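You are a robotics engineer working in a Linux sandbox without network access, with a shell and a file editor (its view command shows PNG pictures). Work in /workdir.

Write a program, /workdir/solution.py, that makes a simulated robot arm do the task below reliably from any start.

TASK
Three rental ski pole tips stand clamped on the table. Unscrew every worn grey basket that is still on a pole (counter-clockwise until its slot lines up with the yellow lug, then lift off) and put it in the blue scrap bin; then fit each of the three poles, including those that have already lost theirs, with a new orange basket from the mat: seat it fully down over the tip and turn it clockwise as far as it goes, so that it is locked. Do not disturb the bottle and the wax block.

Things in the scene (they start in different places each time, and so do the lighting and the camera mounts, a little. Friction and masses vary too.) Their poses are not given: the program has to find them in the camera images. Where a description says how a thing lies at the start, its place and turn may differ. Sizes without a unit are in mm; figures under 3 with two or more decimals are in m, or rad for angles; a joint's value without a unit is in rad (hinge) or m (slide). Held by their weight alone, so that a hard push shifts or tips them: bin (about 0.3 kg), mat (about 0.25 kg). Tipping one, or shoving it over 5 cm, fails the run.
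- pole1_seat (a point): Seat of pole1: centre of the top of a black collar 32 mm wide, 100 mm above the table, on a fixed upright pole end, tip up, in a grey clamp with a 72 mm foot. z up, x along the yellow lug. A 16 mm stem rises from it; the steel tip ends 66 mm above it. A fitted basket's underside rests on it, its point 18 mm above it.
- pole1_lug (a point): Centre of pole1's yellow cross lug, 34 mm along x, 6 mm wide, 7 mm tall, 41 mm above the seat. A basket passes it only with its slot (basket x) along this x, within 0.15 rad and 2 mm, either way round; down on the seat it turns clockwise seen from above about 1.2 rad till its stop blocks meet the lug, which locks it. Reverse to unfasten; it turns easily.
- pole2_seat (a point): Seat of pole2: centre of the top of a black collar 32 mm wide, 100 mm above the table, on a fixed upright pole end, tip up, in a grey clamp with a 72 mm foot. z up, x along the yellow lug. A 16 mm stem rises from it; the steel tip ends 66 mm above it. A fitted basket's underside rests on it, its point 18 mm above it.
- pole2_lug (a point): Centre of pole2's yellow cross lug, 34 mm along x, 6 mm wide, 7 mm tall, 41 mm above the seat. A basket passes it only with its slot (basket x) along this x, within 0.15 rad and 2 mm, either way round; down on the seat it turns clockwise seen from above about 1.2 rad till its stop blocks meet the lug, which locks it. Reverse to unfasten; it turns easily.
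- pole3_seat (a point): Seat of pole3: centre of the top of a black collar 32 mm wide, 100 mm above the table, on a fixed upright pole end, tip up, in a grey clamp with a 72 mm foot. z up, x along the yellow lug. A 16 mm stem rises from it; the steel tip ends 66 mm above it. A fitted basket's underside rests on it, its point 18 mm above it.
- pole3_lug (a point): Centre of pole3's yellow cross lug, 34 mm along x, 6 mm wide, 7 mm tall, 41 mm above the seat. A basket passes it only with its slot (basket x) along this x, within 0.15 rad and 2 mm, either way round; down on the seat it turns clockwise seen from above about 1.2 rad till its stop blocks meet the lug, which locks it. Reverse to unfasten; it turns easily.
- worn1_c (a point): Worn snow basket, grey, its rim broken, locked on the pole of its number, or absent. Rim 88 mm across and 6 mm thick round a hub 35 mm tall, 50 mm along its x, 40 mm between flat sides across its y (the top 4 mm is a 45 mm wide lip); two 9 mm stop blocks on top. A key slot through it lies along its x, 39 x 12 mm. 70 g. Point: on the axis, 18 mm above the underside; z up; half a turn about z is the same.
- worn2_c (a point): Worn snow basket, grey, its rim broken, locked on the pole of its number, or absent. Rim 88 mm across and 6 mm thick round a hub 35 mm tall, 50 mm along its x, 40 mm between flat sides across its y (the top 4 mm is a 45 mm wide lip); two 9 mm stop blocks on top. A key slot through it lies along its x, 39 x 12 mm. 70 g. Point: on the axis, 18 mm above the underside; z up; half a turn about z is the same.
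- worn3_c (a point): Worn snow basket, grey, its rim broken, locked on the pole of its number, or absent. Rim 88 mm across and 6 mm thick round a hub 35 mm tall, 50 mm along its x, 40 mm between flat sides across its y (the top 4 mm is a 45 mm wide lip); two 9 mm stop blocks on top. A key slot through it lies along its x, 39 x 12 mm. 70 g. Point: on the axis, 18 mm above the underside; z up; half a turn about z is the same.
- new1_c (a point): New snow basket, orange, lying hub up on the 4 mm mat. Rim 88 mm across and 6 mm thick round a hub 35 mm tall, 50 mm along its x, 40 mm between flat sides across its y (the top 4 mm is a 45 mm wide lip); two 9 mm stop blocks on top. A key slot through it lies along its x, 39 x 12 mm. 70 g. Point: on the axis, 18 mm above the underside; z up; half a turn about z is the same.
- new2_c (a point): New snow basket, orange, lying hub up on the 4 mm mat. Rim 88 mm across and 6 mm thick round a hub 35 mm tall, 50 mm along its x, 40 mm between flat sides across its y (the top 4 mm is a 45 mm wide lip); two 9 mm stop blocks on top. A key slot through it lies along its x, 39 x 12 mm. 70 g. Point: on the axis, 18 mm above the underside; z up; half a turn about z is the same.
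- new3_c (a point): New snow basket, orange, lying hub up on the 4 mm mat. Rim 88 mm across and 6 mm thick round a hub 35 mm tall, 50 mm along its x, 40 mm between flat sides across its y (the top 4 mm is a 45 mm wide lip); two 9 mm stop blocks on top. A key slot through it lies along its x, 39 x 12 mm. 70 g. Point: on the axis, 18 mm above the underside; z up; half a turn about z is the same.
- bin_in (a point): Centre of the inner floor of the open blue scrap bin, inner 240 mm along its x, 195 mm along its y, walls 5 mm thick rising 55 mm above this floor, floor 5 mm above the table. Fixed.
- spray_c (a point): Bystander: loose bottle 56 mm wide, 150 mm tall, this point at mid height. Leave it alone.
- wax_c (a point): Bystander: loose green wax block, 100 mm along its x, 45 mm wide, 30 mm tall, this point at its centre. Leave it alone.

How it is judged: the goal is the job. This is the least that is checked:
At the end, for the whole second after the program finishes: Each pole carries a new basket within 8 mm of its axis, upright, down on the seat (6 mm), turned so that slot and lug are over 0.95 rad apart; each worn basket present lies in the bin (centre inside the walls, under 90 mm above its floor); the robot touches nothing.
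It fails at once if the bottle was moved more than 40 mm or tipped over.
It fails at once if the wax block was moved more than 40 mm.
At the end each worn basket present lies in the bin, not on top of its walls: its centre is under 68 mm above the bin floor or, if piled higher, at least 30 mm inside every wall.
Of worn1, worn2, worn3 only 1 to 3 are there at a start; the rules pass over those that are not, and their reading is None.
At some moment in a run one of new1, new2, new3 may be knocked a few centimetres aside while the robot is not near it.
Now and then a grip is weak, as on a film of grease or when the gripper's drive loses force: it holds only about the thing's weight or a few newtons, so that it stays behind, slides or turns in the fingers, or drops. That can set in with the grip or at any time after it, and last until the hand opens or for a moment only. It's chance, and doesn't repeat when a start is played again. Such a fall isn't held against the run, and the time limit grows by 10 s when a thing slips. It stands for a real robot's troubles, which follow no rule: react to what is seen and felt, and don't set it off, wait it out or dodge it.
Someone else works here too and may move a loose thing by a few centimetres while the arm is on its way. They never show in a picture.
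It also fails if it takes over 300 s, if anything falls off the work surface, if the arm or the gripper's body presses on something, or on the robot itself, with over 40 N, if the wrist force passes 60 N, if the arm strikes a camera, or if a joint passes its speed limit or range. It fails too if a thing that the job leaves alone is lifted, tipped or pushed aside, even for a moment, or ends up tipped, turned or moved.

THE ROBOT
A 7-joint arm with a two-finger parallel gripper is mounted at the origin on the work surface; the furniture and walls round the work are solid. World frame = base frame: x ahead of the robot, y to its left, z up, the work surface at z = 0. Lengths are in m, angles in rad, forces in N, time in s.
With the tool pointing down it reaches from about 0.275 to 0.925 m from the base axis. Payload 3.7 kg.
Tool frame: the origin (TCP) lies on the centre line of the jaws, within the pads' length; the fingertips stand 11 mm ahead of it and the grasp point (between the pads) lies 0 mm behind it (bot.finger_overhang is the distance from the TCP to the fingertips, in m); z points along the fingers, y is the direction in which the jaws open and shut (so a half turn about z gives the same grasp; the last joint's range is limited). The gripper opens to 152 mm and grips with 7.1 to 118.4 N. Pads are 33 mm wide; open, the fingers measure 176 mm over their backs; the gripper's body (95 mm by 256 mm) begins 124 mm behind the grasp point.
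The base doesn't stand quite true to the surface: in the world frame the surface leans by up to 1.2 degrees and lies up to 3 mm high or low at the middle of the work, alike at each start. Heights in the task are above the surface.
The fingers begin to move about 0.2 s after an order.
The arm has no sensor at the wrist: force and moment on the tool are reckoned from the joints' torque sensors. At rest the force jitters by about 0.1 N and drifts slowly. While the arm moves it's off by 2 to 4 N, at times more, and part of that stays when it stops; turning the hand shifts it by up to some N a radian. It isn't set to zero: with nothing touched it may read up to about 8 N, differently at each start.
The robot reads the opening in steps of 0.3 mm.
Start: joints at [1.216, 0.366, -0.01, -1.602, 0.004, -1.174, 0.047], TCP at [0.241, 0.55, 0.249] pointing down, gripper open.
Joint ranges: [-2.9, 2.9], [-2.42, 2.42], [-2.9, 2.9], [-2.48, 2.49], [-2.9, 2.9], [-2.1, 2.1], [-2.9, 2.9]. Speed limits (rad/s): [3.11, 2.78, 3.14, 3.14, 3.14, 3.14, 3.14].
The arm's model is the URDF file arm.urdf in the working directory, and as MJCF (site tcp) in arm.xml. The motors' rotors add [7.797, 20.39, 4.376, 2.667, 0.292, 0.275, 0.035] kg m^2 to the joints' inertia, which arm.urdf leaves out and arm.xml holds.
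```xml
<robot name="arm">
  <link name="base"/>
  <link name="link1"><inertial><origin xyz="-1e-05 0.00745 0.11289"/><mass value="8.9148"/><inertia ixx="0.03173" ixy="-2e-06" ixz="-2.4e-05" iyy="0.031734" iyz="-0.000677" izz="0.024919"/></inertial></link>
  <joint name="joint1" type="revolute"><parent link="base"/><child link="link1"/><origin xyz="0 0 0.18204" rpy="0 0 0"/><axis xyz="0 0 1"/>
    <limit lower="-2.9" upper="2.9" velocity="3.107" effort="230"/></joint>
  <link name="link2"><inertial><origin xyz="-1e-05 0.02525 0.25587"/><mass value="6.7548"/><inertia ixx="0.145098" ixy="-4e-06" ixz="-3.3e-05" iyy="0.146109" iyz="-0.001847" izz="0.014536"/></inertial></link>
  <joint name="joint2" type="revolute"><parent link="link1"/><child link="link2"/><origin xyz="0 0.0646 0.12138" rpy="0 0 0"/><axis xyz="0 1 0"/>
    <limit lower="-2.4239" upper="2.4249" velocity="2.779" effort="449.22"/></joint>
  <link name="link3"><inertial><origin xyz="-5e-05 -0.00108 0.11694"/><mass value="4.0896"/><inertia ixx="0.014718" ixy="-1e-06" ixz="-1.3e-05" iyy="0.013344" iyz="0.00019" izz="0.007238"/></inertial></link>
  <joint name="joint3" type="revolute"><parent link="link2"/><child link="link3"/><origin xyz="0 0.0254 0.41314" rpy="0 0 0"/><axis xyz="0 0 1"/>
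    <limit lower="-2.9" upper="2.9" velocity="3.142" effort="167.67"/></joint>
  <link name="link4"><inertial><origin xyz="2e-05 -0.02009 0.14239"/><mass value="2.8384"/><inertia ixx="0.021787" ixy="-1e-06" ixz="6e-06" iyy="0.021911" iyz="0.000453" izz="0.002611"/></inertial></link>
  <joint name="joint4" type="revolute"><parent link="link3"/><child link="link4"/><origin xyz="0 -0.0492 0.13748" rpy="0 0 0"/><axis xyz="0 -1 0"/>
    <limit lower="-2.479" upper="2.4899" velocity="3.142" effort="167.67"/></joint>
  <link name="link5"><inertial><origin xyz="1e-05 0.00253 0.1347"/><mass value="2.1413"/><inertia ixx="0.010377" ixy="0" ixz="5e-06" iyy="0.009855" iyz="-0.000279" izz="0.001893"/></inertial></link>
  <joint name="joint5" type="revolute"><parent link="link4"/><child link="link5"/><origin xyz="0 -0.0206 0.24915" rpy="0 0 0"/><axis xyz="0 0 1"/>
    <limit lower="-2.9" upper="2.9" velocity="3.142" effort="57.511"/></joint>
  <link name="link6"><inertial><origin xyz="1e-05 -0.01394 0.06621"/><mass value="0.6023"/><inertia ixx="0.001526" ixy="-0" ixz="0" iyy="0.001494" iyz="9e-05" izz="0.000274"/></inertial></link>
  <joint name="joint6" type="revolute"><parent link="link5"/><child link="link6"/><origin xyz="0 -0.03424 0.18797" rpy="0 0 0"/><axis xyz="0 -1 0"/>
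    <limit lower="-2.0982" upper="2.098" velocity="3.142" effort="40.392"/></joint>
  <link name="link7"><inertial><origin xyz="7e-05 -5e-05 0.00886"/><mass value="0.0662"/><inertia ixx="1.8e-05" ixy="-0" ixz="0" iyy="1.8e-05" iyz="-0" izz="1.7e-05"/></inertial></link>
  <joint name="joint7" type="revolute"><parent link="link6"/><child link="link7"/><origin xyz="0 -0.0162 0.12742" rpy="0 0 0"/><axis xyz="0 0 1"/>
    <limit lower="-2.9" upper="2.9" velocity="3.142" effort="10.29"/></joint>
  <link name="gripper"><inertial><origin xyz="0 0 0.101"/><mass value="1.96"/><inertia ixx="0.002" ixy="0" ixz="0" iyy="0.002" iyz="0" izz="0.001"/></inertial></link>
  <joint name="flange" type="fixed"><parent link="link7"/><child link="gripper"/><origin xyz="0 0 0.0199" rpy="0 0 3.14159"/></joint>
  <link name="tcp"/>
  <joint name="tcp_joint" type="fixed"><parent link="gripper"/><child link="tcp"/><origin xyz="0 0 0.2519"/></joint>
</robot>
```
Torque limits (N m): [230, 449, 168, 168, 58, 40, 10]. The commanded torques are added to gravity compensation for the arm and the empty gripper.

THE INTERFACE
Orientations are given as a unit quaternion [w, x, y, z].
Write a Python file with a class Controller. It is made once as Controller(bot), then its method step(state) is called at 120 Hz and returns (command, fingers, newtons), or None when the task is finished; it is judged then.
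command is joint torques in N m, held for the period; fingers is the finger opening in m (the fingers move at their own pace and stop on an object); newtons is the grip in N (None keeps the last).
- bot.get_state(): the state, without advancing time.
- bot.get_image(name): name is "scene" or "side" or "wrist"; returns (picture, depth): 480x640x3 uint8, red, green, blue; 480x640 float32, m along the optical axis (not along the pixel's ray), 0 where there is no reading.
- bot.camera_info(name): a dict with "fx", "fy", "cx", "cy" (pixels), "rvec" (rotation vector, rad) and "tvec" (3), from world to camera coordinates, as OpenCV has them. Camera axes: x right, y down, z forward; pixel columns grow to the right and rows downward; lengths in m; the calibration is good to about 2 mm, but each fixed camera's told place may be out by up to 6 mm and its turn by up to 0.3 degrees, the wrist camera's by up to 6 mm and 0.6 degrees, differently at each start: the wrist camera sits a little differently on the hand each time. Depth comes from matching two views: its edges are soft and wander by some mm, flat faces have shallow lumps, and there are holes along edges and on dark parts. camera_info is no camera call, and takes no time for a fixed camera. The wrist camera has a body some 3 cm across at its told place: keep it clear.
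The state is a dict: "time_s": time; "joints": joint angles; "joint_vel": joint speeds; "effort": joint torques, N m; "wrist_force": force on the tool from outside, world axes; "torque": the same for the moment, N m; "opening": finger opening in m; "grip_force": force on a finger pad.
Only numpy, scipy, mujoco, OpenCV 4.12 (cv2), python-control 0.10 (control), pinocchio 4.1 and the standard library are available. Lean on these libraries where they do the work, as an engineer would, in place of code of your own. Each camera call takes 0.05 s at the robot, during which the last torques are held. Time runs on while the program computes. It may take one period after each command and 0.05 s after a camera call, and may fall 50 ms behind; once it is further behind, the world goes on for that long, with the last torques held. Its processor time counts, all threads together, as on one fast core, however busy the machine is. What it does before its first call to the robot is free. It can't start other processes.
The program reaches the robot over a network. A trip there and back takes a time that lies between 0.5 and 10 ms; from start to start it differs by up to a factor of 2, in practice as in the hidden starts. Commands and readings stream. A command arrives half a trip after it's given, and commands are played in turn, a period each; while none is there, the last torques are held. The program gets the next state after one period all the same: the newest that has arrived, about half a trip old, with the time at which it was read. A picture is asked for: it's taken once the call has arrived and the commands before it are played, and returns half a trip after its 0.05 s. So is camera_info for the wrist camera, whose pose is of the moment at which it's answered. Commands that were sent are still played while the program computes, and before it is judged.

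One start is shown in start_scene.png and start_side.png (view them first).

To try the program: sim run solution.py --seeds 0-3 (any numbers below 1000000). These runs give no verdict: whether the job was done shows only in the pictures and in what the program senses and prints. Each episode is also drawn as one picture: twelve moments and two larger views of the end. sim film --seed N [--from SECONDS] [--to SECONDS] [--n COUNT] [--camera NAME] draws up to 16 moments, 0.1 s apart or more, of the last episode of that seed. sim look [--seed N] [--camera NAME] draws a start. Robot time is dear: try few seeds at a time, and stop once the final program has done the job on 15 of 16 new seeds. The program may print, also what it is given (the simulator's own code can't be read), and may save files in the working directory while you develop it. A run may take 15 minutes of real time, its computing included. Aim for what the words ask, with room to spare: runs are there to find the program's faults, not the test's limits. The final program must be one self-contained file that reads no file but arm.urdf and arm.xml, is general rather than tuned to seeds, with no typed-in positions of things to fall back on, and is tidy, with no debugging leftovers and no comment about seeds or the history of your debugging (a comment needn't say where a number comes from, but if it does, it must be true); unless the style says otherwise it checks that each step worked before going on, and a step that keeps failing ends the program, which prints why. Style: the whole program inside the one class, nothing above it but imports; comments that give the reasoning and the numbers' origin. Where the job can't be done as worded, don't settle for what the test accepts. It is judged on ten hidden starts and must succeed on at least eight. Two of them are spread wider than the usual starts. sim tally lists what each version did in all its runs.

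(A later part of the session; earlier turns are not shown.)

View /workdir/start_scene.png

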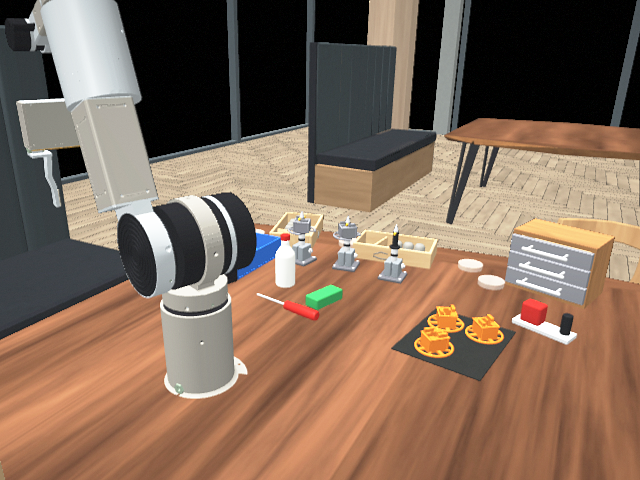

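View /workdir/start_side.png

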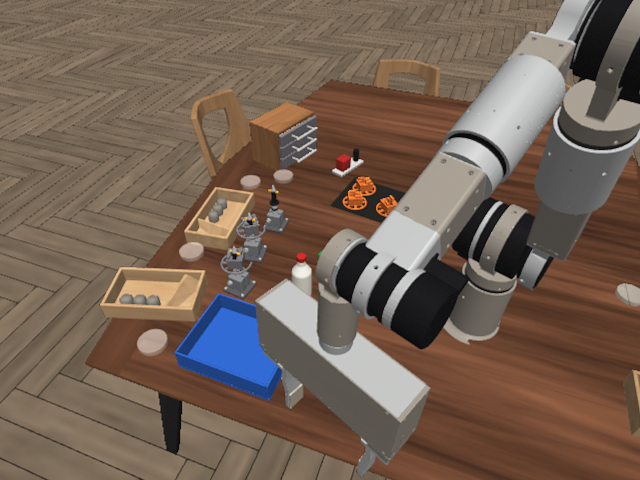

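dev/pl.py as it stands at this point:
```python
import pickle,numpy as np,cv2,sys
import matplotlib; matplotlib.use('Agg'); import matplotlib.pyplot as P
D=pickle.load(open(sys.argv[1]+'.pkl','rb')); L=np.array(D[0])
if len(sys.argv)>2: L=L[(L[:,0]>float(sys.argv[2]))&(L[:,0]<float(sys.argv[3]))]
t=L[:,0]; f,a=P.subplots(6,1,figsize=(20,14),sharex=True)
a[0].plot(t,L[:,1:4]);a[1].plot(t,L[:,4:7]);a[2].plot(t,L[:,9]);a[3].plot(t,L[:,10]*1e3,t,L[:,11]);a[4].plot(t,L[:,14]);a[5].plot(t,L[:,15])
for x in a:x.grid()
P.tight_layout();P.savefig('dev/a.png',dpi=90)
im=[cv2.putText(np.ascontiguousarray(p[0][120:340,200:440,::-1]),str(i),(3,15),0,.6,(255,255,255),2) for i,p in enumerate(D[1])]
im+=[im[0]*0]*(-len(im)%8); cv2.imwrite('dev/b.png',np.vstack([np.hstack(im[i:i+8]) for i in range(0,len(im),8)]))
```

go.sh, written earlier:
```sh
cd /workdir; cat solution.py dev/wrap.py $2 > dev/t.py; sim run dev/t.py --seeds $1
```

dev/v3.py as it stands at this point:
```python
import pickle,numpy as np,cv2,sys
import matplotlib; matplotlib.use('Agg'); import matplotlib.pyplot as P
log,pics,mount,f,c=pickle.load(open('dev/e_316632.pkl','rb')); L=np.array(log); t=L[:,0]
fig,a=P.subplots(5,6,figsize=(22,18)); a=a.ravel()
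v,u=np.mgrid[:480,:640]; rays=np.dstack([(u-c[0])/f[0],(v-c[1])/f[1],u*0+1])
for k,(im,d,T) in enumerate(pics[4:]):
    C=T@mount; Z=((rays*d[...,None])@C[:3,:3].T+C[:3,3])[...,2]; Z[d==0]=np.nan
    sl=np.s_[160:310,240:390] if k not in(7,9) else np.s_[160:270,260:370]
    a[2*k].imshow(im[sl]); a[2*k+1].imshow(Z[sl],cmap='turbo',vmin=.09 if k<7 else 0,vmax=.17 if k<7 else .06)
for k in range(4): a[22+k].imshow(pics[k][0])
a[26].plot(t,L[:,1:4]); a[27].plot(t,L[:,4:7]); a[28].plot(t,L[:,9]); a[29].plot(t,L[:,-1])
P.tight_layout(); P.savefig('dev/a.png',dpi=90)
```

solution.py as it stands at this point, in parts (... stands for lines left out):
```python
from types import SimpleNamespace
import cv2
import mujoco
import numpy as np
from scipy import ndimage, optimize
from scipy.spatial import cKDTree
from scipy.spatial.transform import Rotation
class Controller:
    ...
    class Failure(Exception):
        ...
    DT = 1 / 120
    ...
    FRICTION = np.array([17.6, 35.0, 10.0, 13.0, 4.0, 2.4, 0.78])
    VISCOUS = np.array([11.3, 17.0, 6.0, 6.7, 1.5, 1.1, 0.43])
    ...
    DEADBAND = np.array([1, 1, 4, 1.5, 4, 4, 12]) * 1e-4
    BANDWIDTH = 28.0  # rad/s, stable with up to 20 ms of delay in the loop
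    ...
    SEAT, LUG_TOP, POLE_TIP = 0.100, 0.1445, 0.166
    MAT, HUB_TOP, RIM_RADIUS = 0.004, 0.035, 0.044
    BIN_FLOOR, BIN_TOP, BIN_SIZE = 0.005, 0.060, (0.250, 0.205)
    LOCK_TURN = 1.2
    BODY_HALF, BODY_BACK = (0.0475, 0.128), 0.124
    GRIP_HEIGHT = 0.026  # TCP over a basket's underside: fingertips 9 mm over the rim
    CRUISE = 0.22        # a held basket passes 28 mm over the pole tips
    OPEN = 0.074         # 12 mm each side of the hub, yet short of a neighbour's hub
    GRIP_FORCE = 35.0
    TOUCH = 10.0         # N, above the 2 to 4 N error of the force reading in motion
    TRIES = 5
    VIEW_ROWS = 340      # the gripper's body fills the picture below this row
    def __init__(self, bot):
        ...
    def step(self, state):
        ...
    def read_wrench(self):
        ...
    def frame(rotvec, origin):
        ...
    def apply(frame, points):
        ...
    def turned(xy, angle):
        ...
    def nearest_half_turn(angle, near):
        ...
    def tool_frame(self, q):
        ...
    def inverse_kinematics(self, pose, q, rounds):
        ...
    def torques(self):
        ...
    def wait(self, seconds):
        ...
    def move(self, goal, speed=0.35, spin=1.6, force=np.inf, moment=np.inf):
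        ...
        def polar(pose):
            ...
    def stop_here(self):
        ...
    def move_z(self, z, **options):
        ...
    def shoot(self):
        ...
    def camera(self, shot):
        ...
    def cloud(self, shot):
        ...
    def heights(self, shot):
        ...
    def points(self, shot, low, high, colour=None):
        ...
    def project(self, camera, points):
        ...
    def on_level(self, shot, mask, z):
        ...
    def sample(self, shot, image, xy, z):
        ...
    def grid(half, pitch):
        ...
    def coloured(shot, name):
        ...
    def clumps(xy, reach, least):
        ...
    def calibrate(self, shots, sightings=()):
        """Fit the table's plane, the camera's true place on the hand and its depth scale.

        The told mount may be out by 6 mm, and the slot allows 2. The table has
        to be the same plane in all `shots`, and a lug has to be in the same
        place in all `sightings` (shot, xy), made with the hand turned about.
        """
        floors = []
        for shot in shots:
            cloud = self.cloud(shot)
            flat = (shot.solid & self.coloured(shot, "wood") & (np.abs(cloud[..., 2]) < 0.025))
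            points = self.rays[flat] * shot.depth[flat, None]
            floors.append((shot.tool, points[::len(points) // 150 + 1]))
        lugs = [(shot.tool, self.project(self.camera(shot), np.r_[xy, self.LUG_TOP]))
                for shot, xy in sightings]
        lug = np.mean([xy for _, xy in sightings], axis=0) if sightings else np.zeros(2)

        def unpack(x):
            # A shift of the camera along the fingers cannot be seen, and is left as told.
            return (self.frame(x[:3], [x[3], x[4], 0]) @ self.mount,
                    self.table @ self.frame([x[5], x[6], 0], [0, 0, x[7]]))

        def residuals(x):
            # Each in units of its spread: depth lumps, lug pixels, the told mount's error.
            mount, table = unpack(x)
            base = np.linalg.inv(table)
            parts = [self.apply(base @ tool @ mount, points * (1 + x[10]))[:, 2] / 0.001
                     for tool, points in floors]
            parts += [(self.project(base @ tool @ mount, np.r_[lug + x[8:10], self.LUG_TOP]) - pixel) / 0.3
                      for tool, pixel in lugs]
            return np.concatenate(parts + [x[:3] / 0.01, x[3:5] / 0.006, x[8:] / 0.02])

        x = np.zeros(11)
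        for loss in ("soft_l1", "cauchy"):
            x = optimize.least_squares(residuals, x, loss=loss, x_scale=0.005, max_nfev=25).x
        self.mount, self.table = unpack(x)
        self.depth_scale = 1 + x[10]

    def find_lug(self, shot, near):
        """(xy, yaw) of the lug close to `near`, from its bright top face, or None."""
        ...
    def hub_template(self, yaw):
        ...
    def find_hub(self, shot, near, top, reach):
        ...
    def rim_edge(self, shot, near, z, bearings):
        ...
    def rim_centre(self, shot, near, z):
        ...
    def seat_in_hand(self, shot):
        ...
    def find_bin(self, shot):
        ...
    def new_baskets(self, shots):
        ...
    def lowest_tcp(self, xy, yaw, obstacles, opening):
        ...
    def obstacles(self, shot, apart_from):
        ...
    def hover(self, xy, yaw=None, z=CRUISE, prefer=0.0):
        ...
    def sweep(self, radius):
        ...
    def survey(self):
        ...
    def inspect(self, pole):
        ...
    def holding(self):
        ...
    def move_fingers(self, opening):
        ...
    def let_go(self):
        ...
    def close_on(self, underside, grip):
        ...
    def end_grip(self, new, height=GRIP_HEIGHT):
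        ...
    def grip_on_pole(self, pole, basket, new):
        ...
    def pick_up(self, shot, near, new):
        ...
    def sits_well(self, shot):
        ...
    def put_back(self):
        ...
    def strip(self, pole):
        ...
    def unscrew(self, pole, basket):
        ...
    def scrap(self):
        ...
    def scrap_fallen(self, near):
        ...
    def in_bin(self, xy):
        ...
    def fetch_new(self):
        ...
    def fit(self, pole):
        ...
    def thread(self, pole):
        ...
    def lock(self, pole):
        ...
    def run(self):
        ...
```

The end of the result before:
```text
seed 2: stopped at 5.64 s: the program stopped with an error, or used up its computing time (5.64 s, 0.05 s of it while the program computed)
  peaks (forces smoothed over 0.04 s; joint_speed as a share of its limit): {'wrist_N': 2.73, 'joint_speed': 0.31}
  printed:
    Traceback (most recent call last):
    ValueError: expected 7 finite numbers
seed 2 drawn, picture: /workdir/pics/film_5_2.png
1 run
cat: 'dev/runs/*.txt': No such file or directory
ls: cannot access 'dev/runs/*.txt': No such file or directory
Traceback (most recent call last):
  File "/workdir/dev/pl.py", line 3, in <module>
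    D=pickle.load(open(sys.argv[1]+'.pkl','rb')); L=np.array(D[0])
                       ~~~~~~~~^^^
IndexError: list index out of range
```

```bash
cd /workdir; cat > dev/off2.py <<'E'
import pickle,numpy as np,cv2,sys,time
np.set_printoptions(precision=4,suppress=True)
exec(open('solution.py').read())
log,pics,mount,f,c=pickle.load(open('dev/e_316632.pkl','rb'))
class B:
    def get_state(s): return dict(joints=np.array([1.216,.366,-.01,-1.602,.004,-1.174,.047]),wrist_force=np.zeros(3),torque=np.zeros(3))
    def camera_info(s,n): return dict(fx=f[0],fy=f[1],cx=c[0],cy=c[1],rvec=[0,0,0],tvec=[0,0,0])
    def get_image(s,n): return s.p[:2]
b=B(); C=Controller(b); C.mount=mount; S=[]
for p in pics: b.p=p; s=C.shoot(); s.tool=p[2]; S.append(s)
self=C; shots=S[:4]; C.calibrate(shots); print(C.table,C.depth_scale)
lugs=[]
for shot in shots:
    tall = cv2.dilate(np.nan_to_num(self.cloud(shot)[..., 2]), np.ones((7, 7), np.uint8))
    mask = self.coloured(shot, "yellow") & (abs(tall - 0.145) < 0.035)
    lugs.append(self.on_level(shot, mask, self.LUG_TOP)); print(mask.sum())
print(self.clumps(np.vstack(lugs), 0.04, 15), C.new_baskets(shots))
E
python dev/off2.py
```

```text
[[ 1.     -0.      0.      0.    ]
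 [-0.      1.      0.      0.    ]
 [-0.     -0.      1.      0.6815]
 [ 0.      0.      0.      1.    ]] 0.0001162374396086463
0
0
0
0
[] []
```

```bash
cd /workdir; python - <<'E'
s=open('solution.py').read()
a=s.index("            parts = [self.apply(base"); b=s.index("            parts += [(self.project")
s=s[:a]+"""            scale = 1 + x[10]
            parts = [self.apply(base @ tool @ mount, points * scale)[:, 2] / (0.001 * scale)
                     for tool, points in floors]
"""+s[b:]
open('solution.py','w').write(s)
E
python dev/off2.py && bash dev/go.sh 2; cat dev/runs/*.txt; python dev/pl.py $(ls dev/runs/*.txt | sed 's/.txt//')
```

```text
[[ 1.     -0.     -0.0021  0.    ]
 [-0.      1.     -0.0063  0.    ]
 [ 0.0021  0.0063  1.     -0.0084]
 [ 0.      0.      0.      1.    ]] 1.00300650419043
61
185
163
75
[array([ 0.6362, -0.0589]), array([0.5584, 0.2106]), array([ 0.5052, -0.1125])] [array([ 0.4748, -0.3524], dtype=float32), array([ 0.5043, -0.2544], dtype=float32), array([ 0.3829, -0.2809], dtype=float32)]
seed 2: ran (98.47 s, 0.6 s of it while the program computed)
  peaks (forces smoothed over 0.04 s; joint_speed as a share of its limit): {'wrist_N': 32.42, 'joint_speed': 0.55}; upsets: ['bin was moved 19 mm at 24.8 s', 'new3 knocked at 58.8 s']
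  printed:
    dev/runs/219475_78
seed 2 drawn, picture: /workdir/pics/film_6_2.png
1 run
5.5 #3 calib [ 0.0009 -0.     -0.    ] [ 0.0019  0.0064  1.     -0.0016] 0.9931
5.5 #3   new_baskets ([ 0.4742 -0.3515],[ 0.5055 -0.2544],[ 0.394  -0.2799])
7.6 #4   find_lug ([ 0.5052 -0.1115],0.1378)
9.5 #5   find_lug ([ 0.5117 -0.1106],0.1430)
12.8 #6   find_lug ([ 0.5086 -0.1168],0.1381)
12.8 #6 calib [0.0041 0.0009 0.    ] [ 0.0021  0.0059  1.     -0.0029] 0.9950
12.8 #6   new_baskets ([ 0.4775 -0.3533],[ 0.5087 -0.2559],[ 0.3968 -0.2822])
12.8 #6 survey None
13.5 #7   find_lug ([ 0.5087 -0.1132],0.1478)
13.5 #7   find_hub {xy=[ 0.5087 -0.1132] yaw=2.1817 misfit=0.0032 z=0.1002}
13.5 #7 inspect {xy=[ 0.5087 -0.1132] yaw=2.1817 misfit=0.0032 z=0.1002}
17.4 #7 close_on True open 0.0502 gf 34.6349 {turn=1.5708 width=0.0500 height=0.0260 new=False}
21.3 #7 unscrew True
23.2 #8   find_bin ([0.3478 0.2507],3.1041)
30.0 #8 scrap True
30.0 #8 strip None
31.9 #9   find_lug ([ 0.6412 -0.06  ],0.3953)
31.9 #9 inspect None
31.9 #9 strip None
33.5 #10   find_lug ([0.5629 0.2116],2.7563)
33.5 #10 inspect None
33.5 #10 strip None
36.0 #11   new_baskets ([ 0.4816 -0.3553],[ 0.3942 -0.2831],[ 0.5162 -0.2625])
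36.0 #11   find_hub {xy=[ 0.4796 -0.3543] yaw=2.0071 misfit=0.0027 z=0.0037}
38.6 #12   find_hub {xy=[ 0.4796 -0.3543] yaw=2.0071 misfit=0.0026 z=0.0037}
38.6 #12   rim_centre [ 0.4788 -0.3545]
41.6 #12 close_on True open 0.0499 gf 34.8201 {turn=1.5708 width=0.0500 height=0.0260 new=True origin=[ 0.4788 -0.3545  0.0297  0.4363]}
43.2 #13   seat_in_hand (0.0002,-0.0005,-0.0098)
43.2 #13 pick_up True
44.7 #14   seat_in_hand (0.0002,-0.0004,-0.0164)
48.4 #14   guard at [ 0.5087 -0.1136  0.1256  1.717 ] goal [ 0.5087 -0.1134  0.1216  1.7186] {'speed': 0.025, 'force': 10.0}
48.9 #14 thread True [ 0.5087 -0.1136  0.1263  1.717 ]
51.0 #14   guard at [ 0.5088 -0.1137  0.1263  0.5489] goal [ 0.5087 -0.1136  0.1263  0.3386] {'spin': 0.25, 'force': 25, 'moment': 0.4}
51.0 #14 lock True [ 0.5088 -0.1137  0.1263  0.5489]
53.1 #15   find_hub {xy=[ 0.5097 -0.1132] yaw=2.2253 misfit=0.0034 z=0.0999}
53.1 #15 inspect {xy=[ 0.5097 -0.1132] yaw=2.2253 misfit=0.0034 z=0.0999}
56.5 #15 close_on True open 0.0502 gf 34.6310 {turn=1.5708 width=0.0500 height=0.0260 new=True}
57.4 #15   guard at [ 0.5087 -0.1135  0.126   0.5728] goal [ 0.5087 -0.1132  0.1259  0.3386] {'spin': 0.25, 'force': 25, 'moment': 0.4}
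57.4 #15 lock True [ 0.5087 -0.1135  0.126   0.5728]
59.5 #16   find_hub {xy=[ 0.5087 -0.1132] yaw=2.1817 misfit=0.0035 z=0.1000}
59.5 #16 inspect {xy=[ 0.5087 -0.1132] yaw=2.1817 misfit=0.0035 z=0.1000}
59.5 #16 fit None
60.7 #17   new_baskets ([ 0.5088 -0.2586],[ 0.3744 -0.2379])
60.7 #17   find_hub {xy=[ 0.5088 -0.2576] yaw=2.6180 misfit=0.0030 z=0.0033}
63.1 #18   find_hub {xy=[ 0.5078 -0.2576] yaw=2.5744 misfit=0.0026 z=0.0039}
63.1 #18   rim_centre [ 0.5077 -0.2573]
65.8 #18 close_on True open 0.0502 gf 34.6209 {turn=1.5708 width=0.0500 height=0.0260 new=True origin=[ 0.5077 -0.2573  0.0299  1.0036]}
67.5 #19   seat_in_hand (0.0002,-0.0004,-0.0126)
67.5 #19 pick_up True
69.0 #20   seat_in_hand (-0.0000,-0.0003,-0.0194)
72.7 #20   guard at [ 0.6412 -0.0604  0.1258  1.9637] goal [ 0.6412 -0.06    0.1217  1.9661] {'speed': 0.025, 'force': 10.0}
73.1 #20 thread True [ 0.6412 -0.0604  0.1265  1.9637]
75.3 #20   guard at [ 0.6411 -0.0606  0.1265  0.7882] goal [ 0.6412 -0.0604  0.1265  0.5861] {'spin': 0.25, 'force': 25, 'moment': 0.4}
75.3 #20 lock True [ 0.6411 -0.0606  0.1265  0.7882]
77.4 #21   find_hub {xy=[ 0.6422 -0.06  ] yaw=2.4435 misfit=0.0035 z=0.0997}
77.4 #21 inspect {xy=[ 0.6422 -0.06  ] yaw=2.4435 misfit=0.0035 z=0.0997}
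77.4 #21 fit None
79.1 #22   new_baskets ([ 0.3611 -0.241 ])
79.1 #22   find_hub None
79.1 #22 pick_up False
80.0 #23   new_baskets ([ 0.3572 -0.2375])
80.0 #23   find_hub {xy=[ 0.3572 -0.2375] yaw=1.7017 misfit=0.0028 z=0.0037}
82.0 #24   find_hub {xy=[ 0.3572 -0.2375] yaw=1.7017 misfit=0.0025 z=0.0041}
82.0 #24   rim_centre [ 0.3573 -0.2373]
84.7 #24 close_on True open 0.0499 gf 34.9004 {turn=1.5708 width=0.0500 height=0.0260 new=True origin=[ 0.3573 -0.2373  0.0301  0.1309]}
86.4 #25   seat_in_hand (-0.0000,-0.0003,-0.0170)
86.4 #25 pick_up True
88.6 #26   seat_in_hand (-0.0000,-0.0001,-0.0084)
92.4 #26   guard at [0.5629 0.2113 0.1261 1.1835] goal [0.5629 0.2116 0.1219 1.1855] {'speed': 0.025, 'force': 10.0}
92.8 #26 thread True [0.5629 0.2113 0.1268 1.1835]
94.9 #26   guard at [0.563  0.211  0.1267 0.0234] goal [ 0.5629  0.2113  0.1268 -0.1945] {'spin': 0.25, 'force': 25, 'moment': 0.4}
94.9 #26 lock True [0.563  0.211  0.1267 0.0234]
97.0 #27   find_hub {xy=[0.5629 0.2116] yaw=1.6581 misfit=0.0035 z=0.1000}
97.0 #27 inspect {xy=[0.5629 0.2116] yaw=1.6581 misfit=0.0035 z=0.1000}
97.0 #27 fit None
97.0 #27 END [17.7979 37.5133 10.     13.5383  4.      2.5546  0.8349]
```

View /workdir/dev/a.png

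View /workdir/dev/b.png

View /workdir/pics/film_6_2.png

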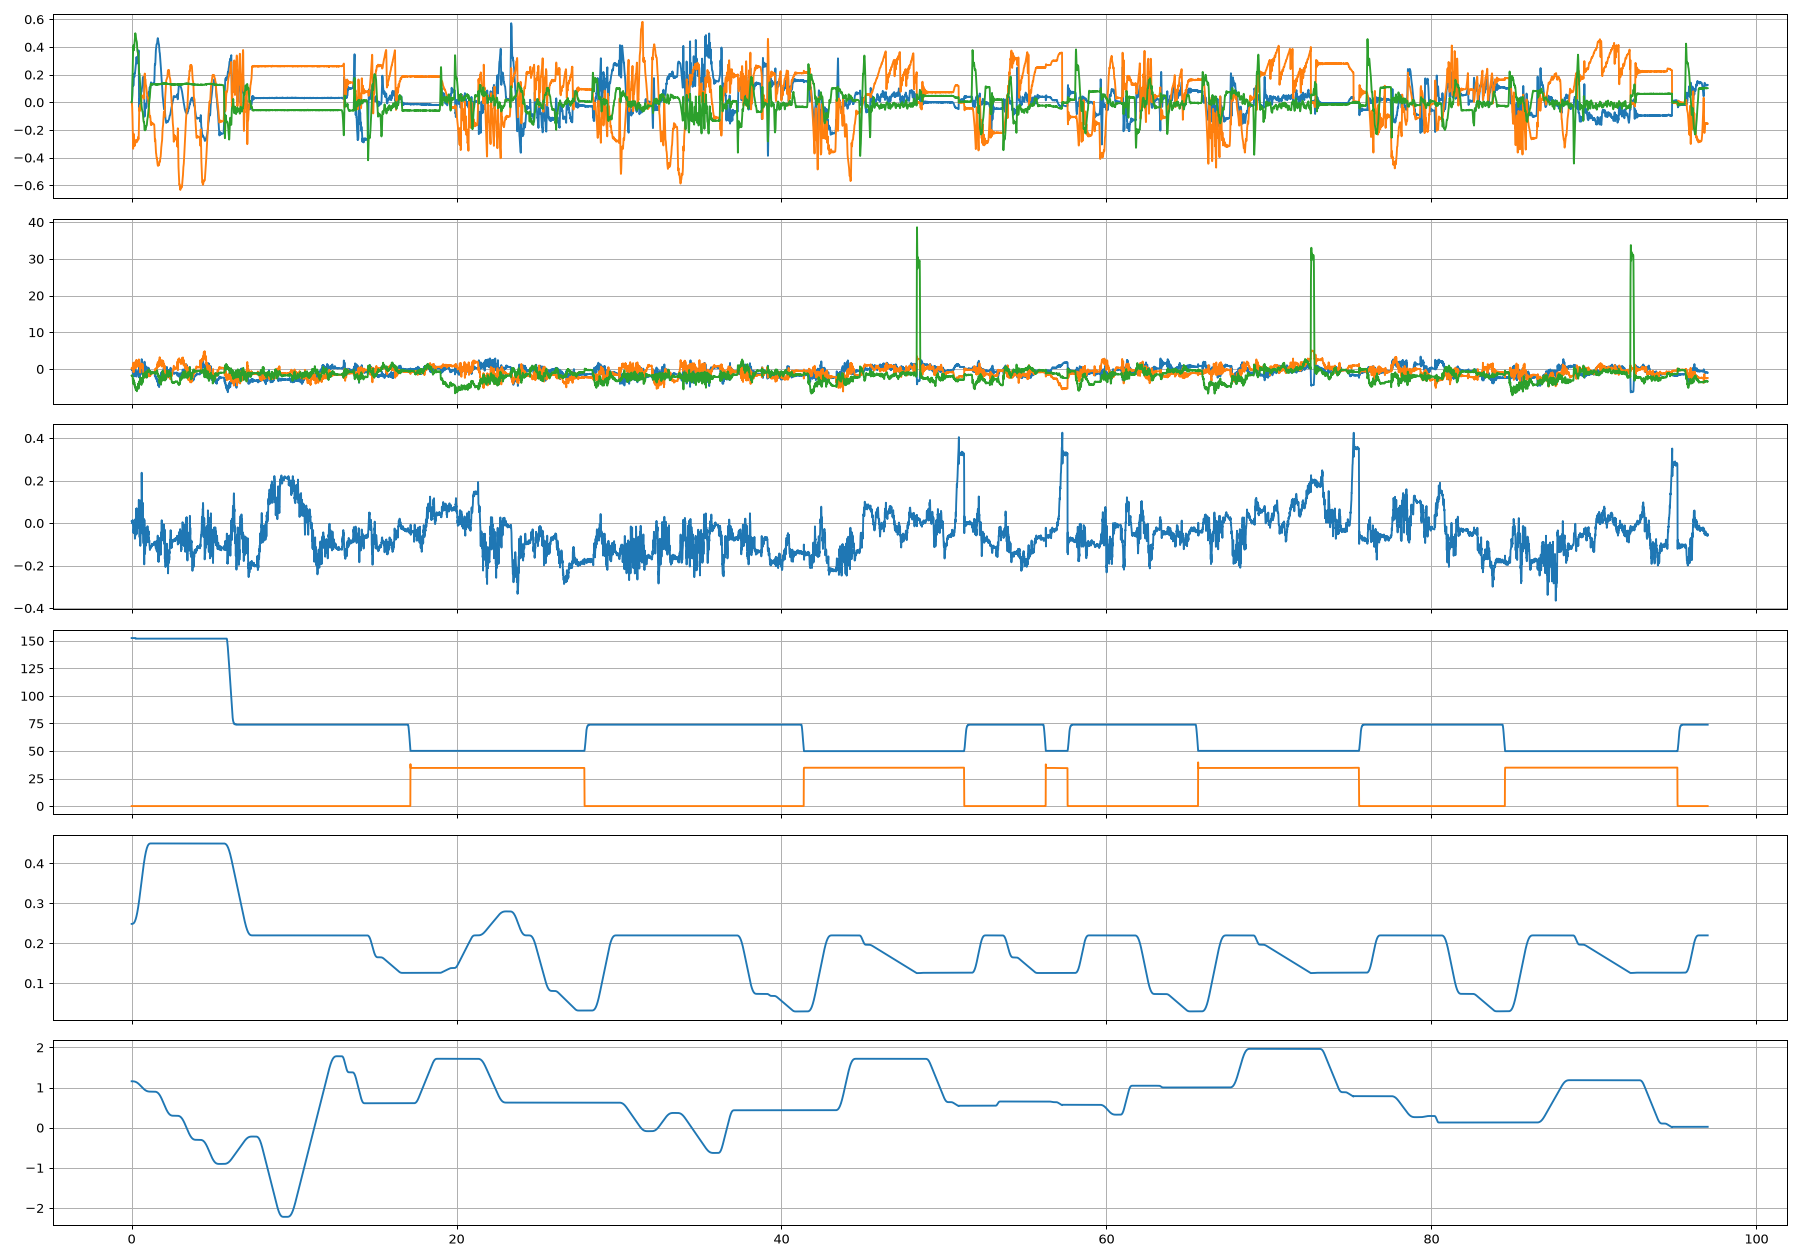

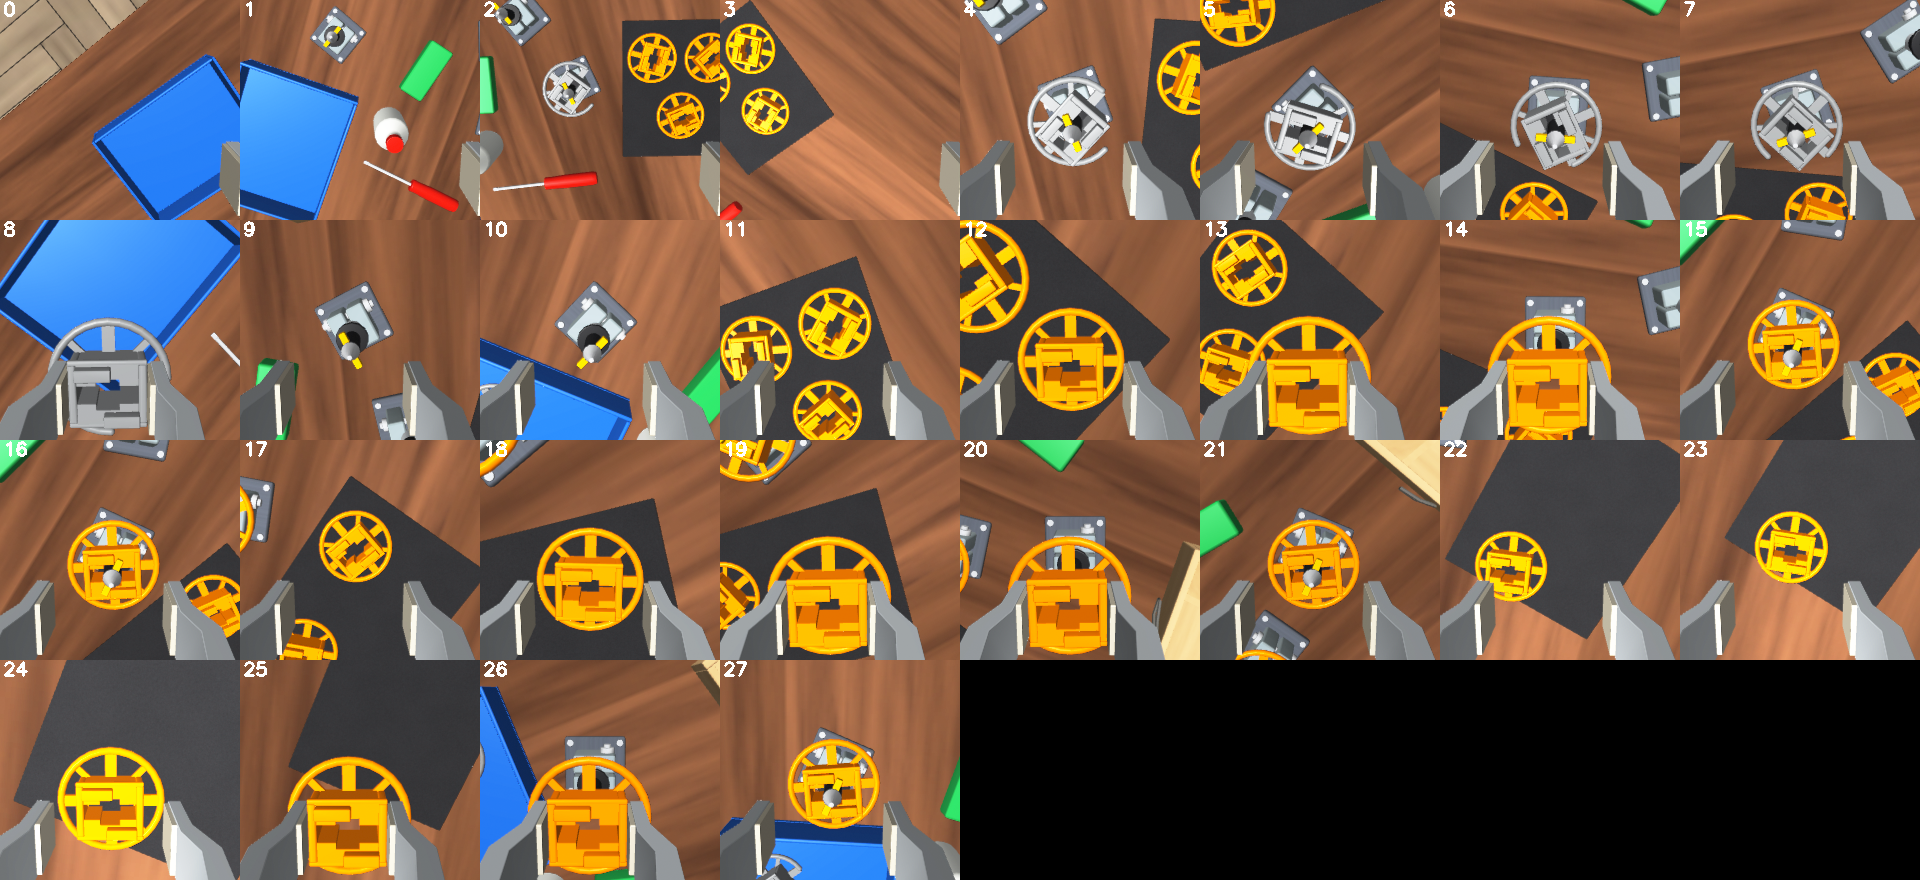

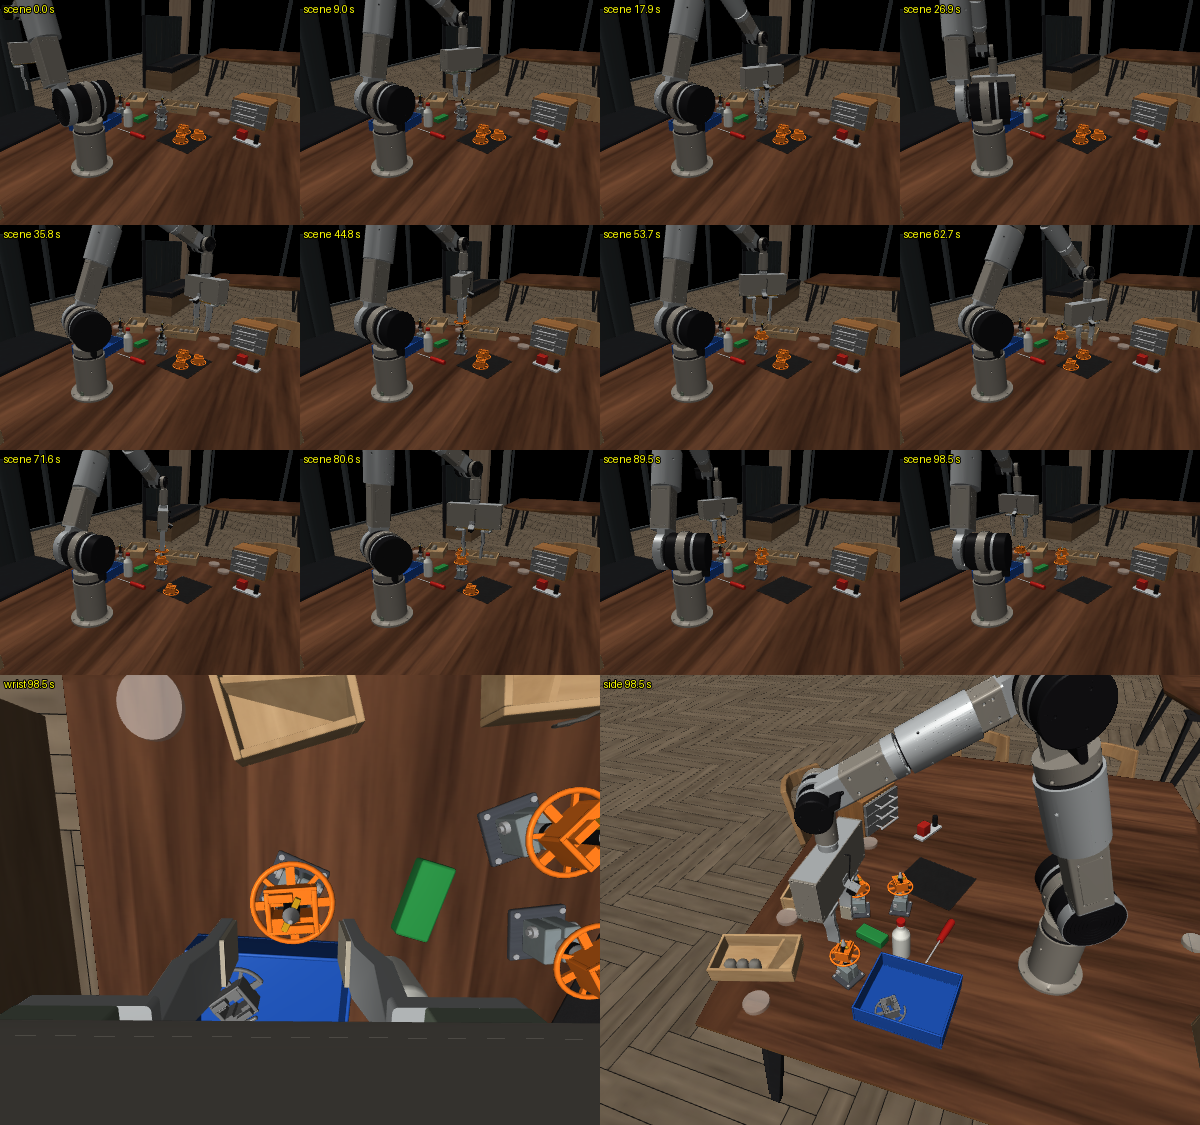

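```bash
cd /workdir; cat > dev/ld.py <<'E'
import pickle,numpy as np,cv2,sys,time
import matplotlib; matplotlib.use('Agg'); import matplotlib.pyplot as P
np.set_printoptions(precision=4,suppress=True)
exec(open('solution.py').read())
def load(n):
    log,pics,mount,table,ds,f,c,poles,bn=pickle.load(open(n+'.pkl','rb'))
    class B:
        def get_state(s): return dict(joints=np.array([1.216,.366,-.01,-1.602,.004,-1.174,.047]),wrist_force=np.zeros(3),torque=np.zeros(3))
        def camera_info(s,n): return dict(fx=f[0],fy=f[1],cx=c[0],cy=c[1],rvec=[0,0,0],tvec=[0,0,0])
        def get_image(s,n): return s.p[:2]
    b=B(); C=Controller(b); C.mount=mount; C.table=table; C.depth_scale=ds; C.poles=poles; C.bin=bn; S=[]
    for p in pics: b.p=p; s=C.shoot(); s.tool=p[2]; S.append(s)
    return C,S,np.array(log)
E
cat > dev/x.py <<'E'
exec(open('dev/ld.py').read())
C,S,L=load('dev/runs/219475_78')
f,a=P.subplots(2,5,figsize=(22,9))
for k,(i,p) in enumerate([(7,0),(15,0),(16,0),(21,1),(27,2)]):
    p=C.poles[p]; a[0,k].imshow(C.sample(S[i],S[i].rgb,p.xy+C.turned(C.grid(.035,.0002),p.yaw-1.17),.14)/255,origin='lower'); a[0,k].grid(alpha=.4)
    h=C.sample(S[i],S[i].rgb,p.xy+C.grid(.032,.0003),.137).sum(2); gx,gy=ndimage.gaussian_filter(h,2,order=(0,1)),ndimage.gaussian_filter(h,2,order=(1,0))
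    r=np.linalg.norm(C.grid(.032,.0003),axis=2); g=(gx+1j*gy)[(r>.018)&(r<.03)]; y=np.angle((g**4/abs(g)**2).sum())/4; print((p.yaw-y)%(np.pi/2))
for k,t in enumerate([51,57.4,75.3,94.9]):
    m=abs(L[:,0]-t)<.8; a[1,k].plot(L[m,15]-L[m,16]*-1,L[m,9],'.-')
m=abs(L[:,0]-48.5)<.4; a[1,4].plot(L[m,0],L[m,6])
P.tight_layout();P.savefig('dev/a.png',dpi=90)
E
python dev/x.py
```

View /workdir/dev/a.png

```text
1.0919681938325156
nan
1.1038103850518455
1.0933937994505505
1.1054649694626146
/workdir/dev/x.py:7: RuntimeWarning: invalid value encountered in divide
  r=np.linalg.norm(C.grid(.032,.0003),axis=2); g=(gx+1j*gy)[(r>.018)&(r<.03)]; y=np.angle((g**4/abs(g)**2).sum())/4; print((p.yaw-y)%(np.pi/2))
```

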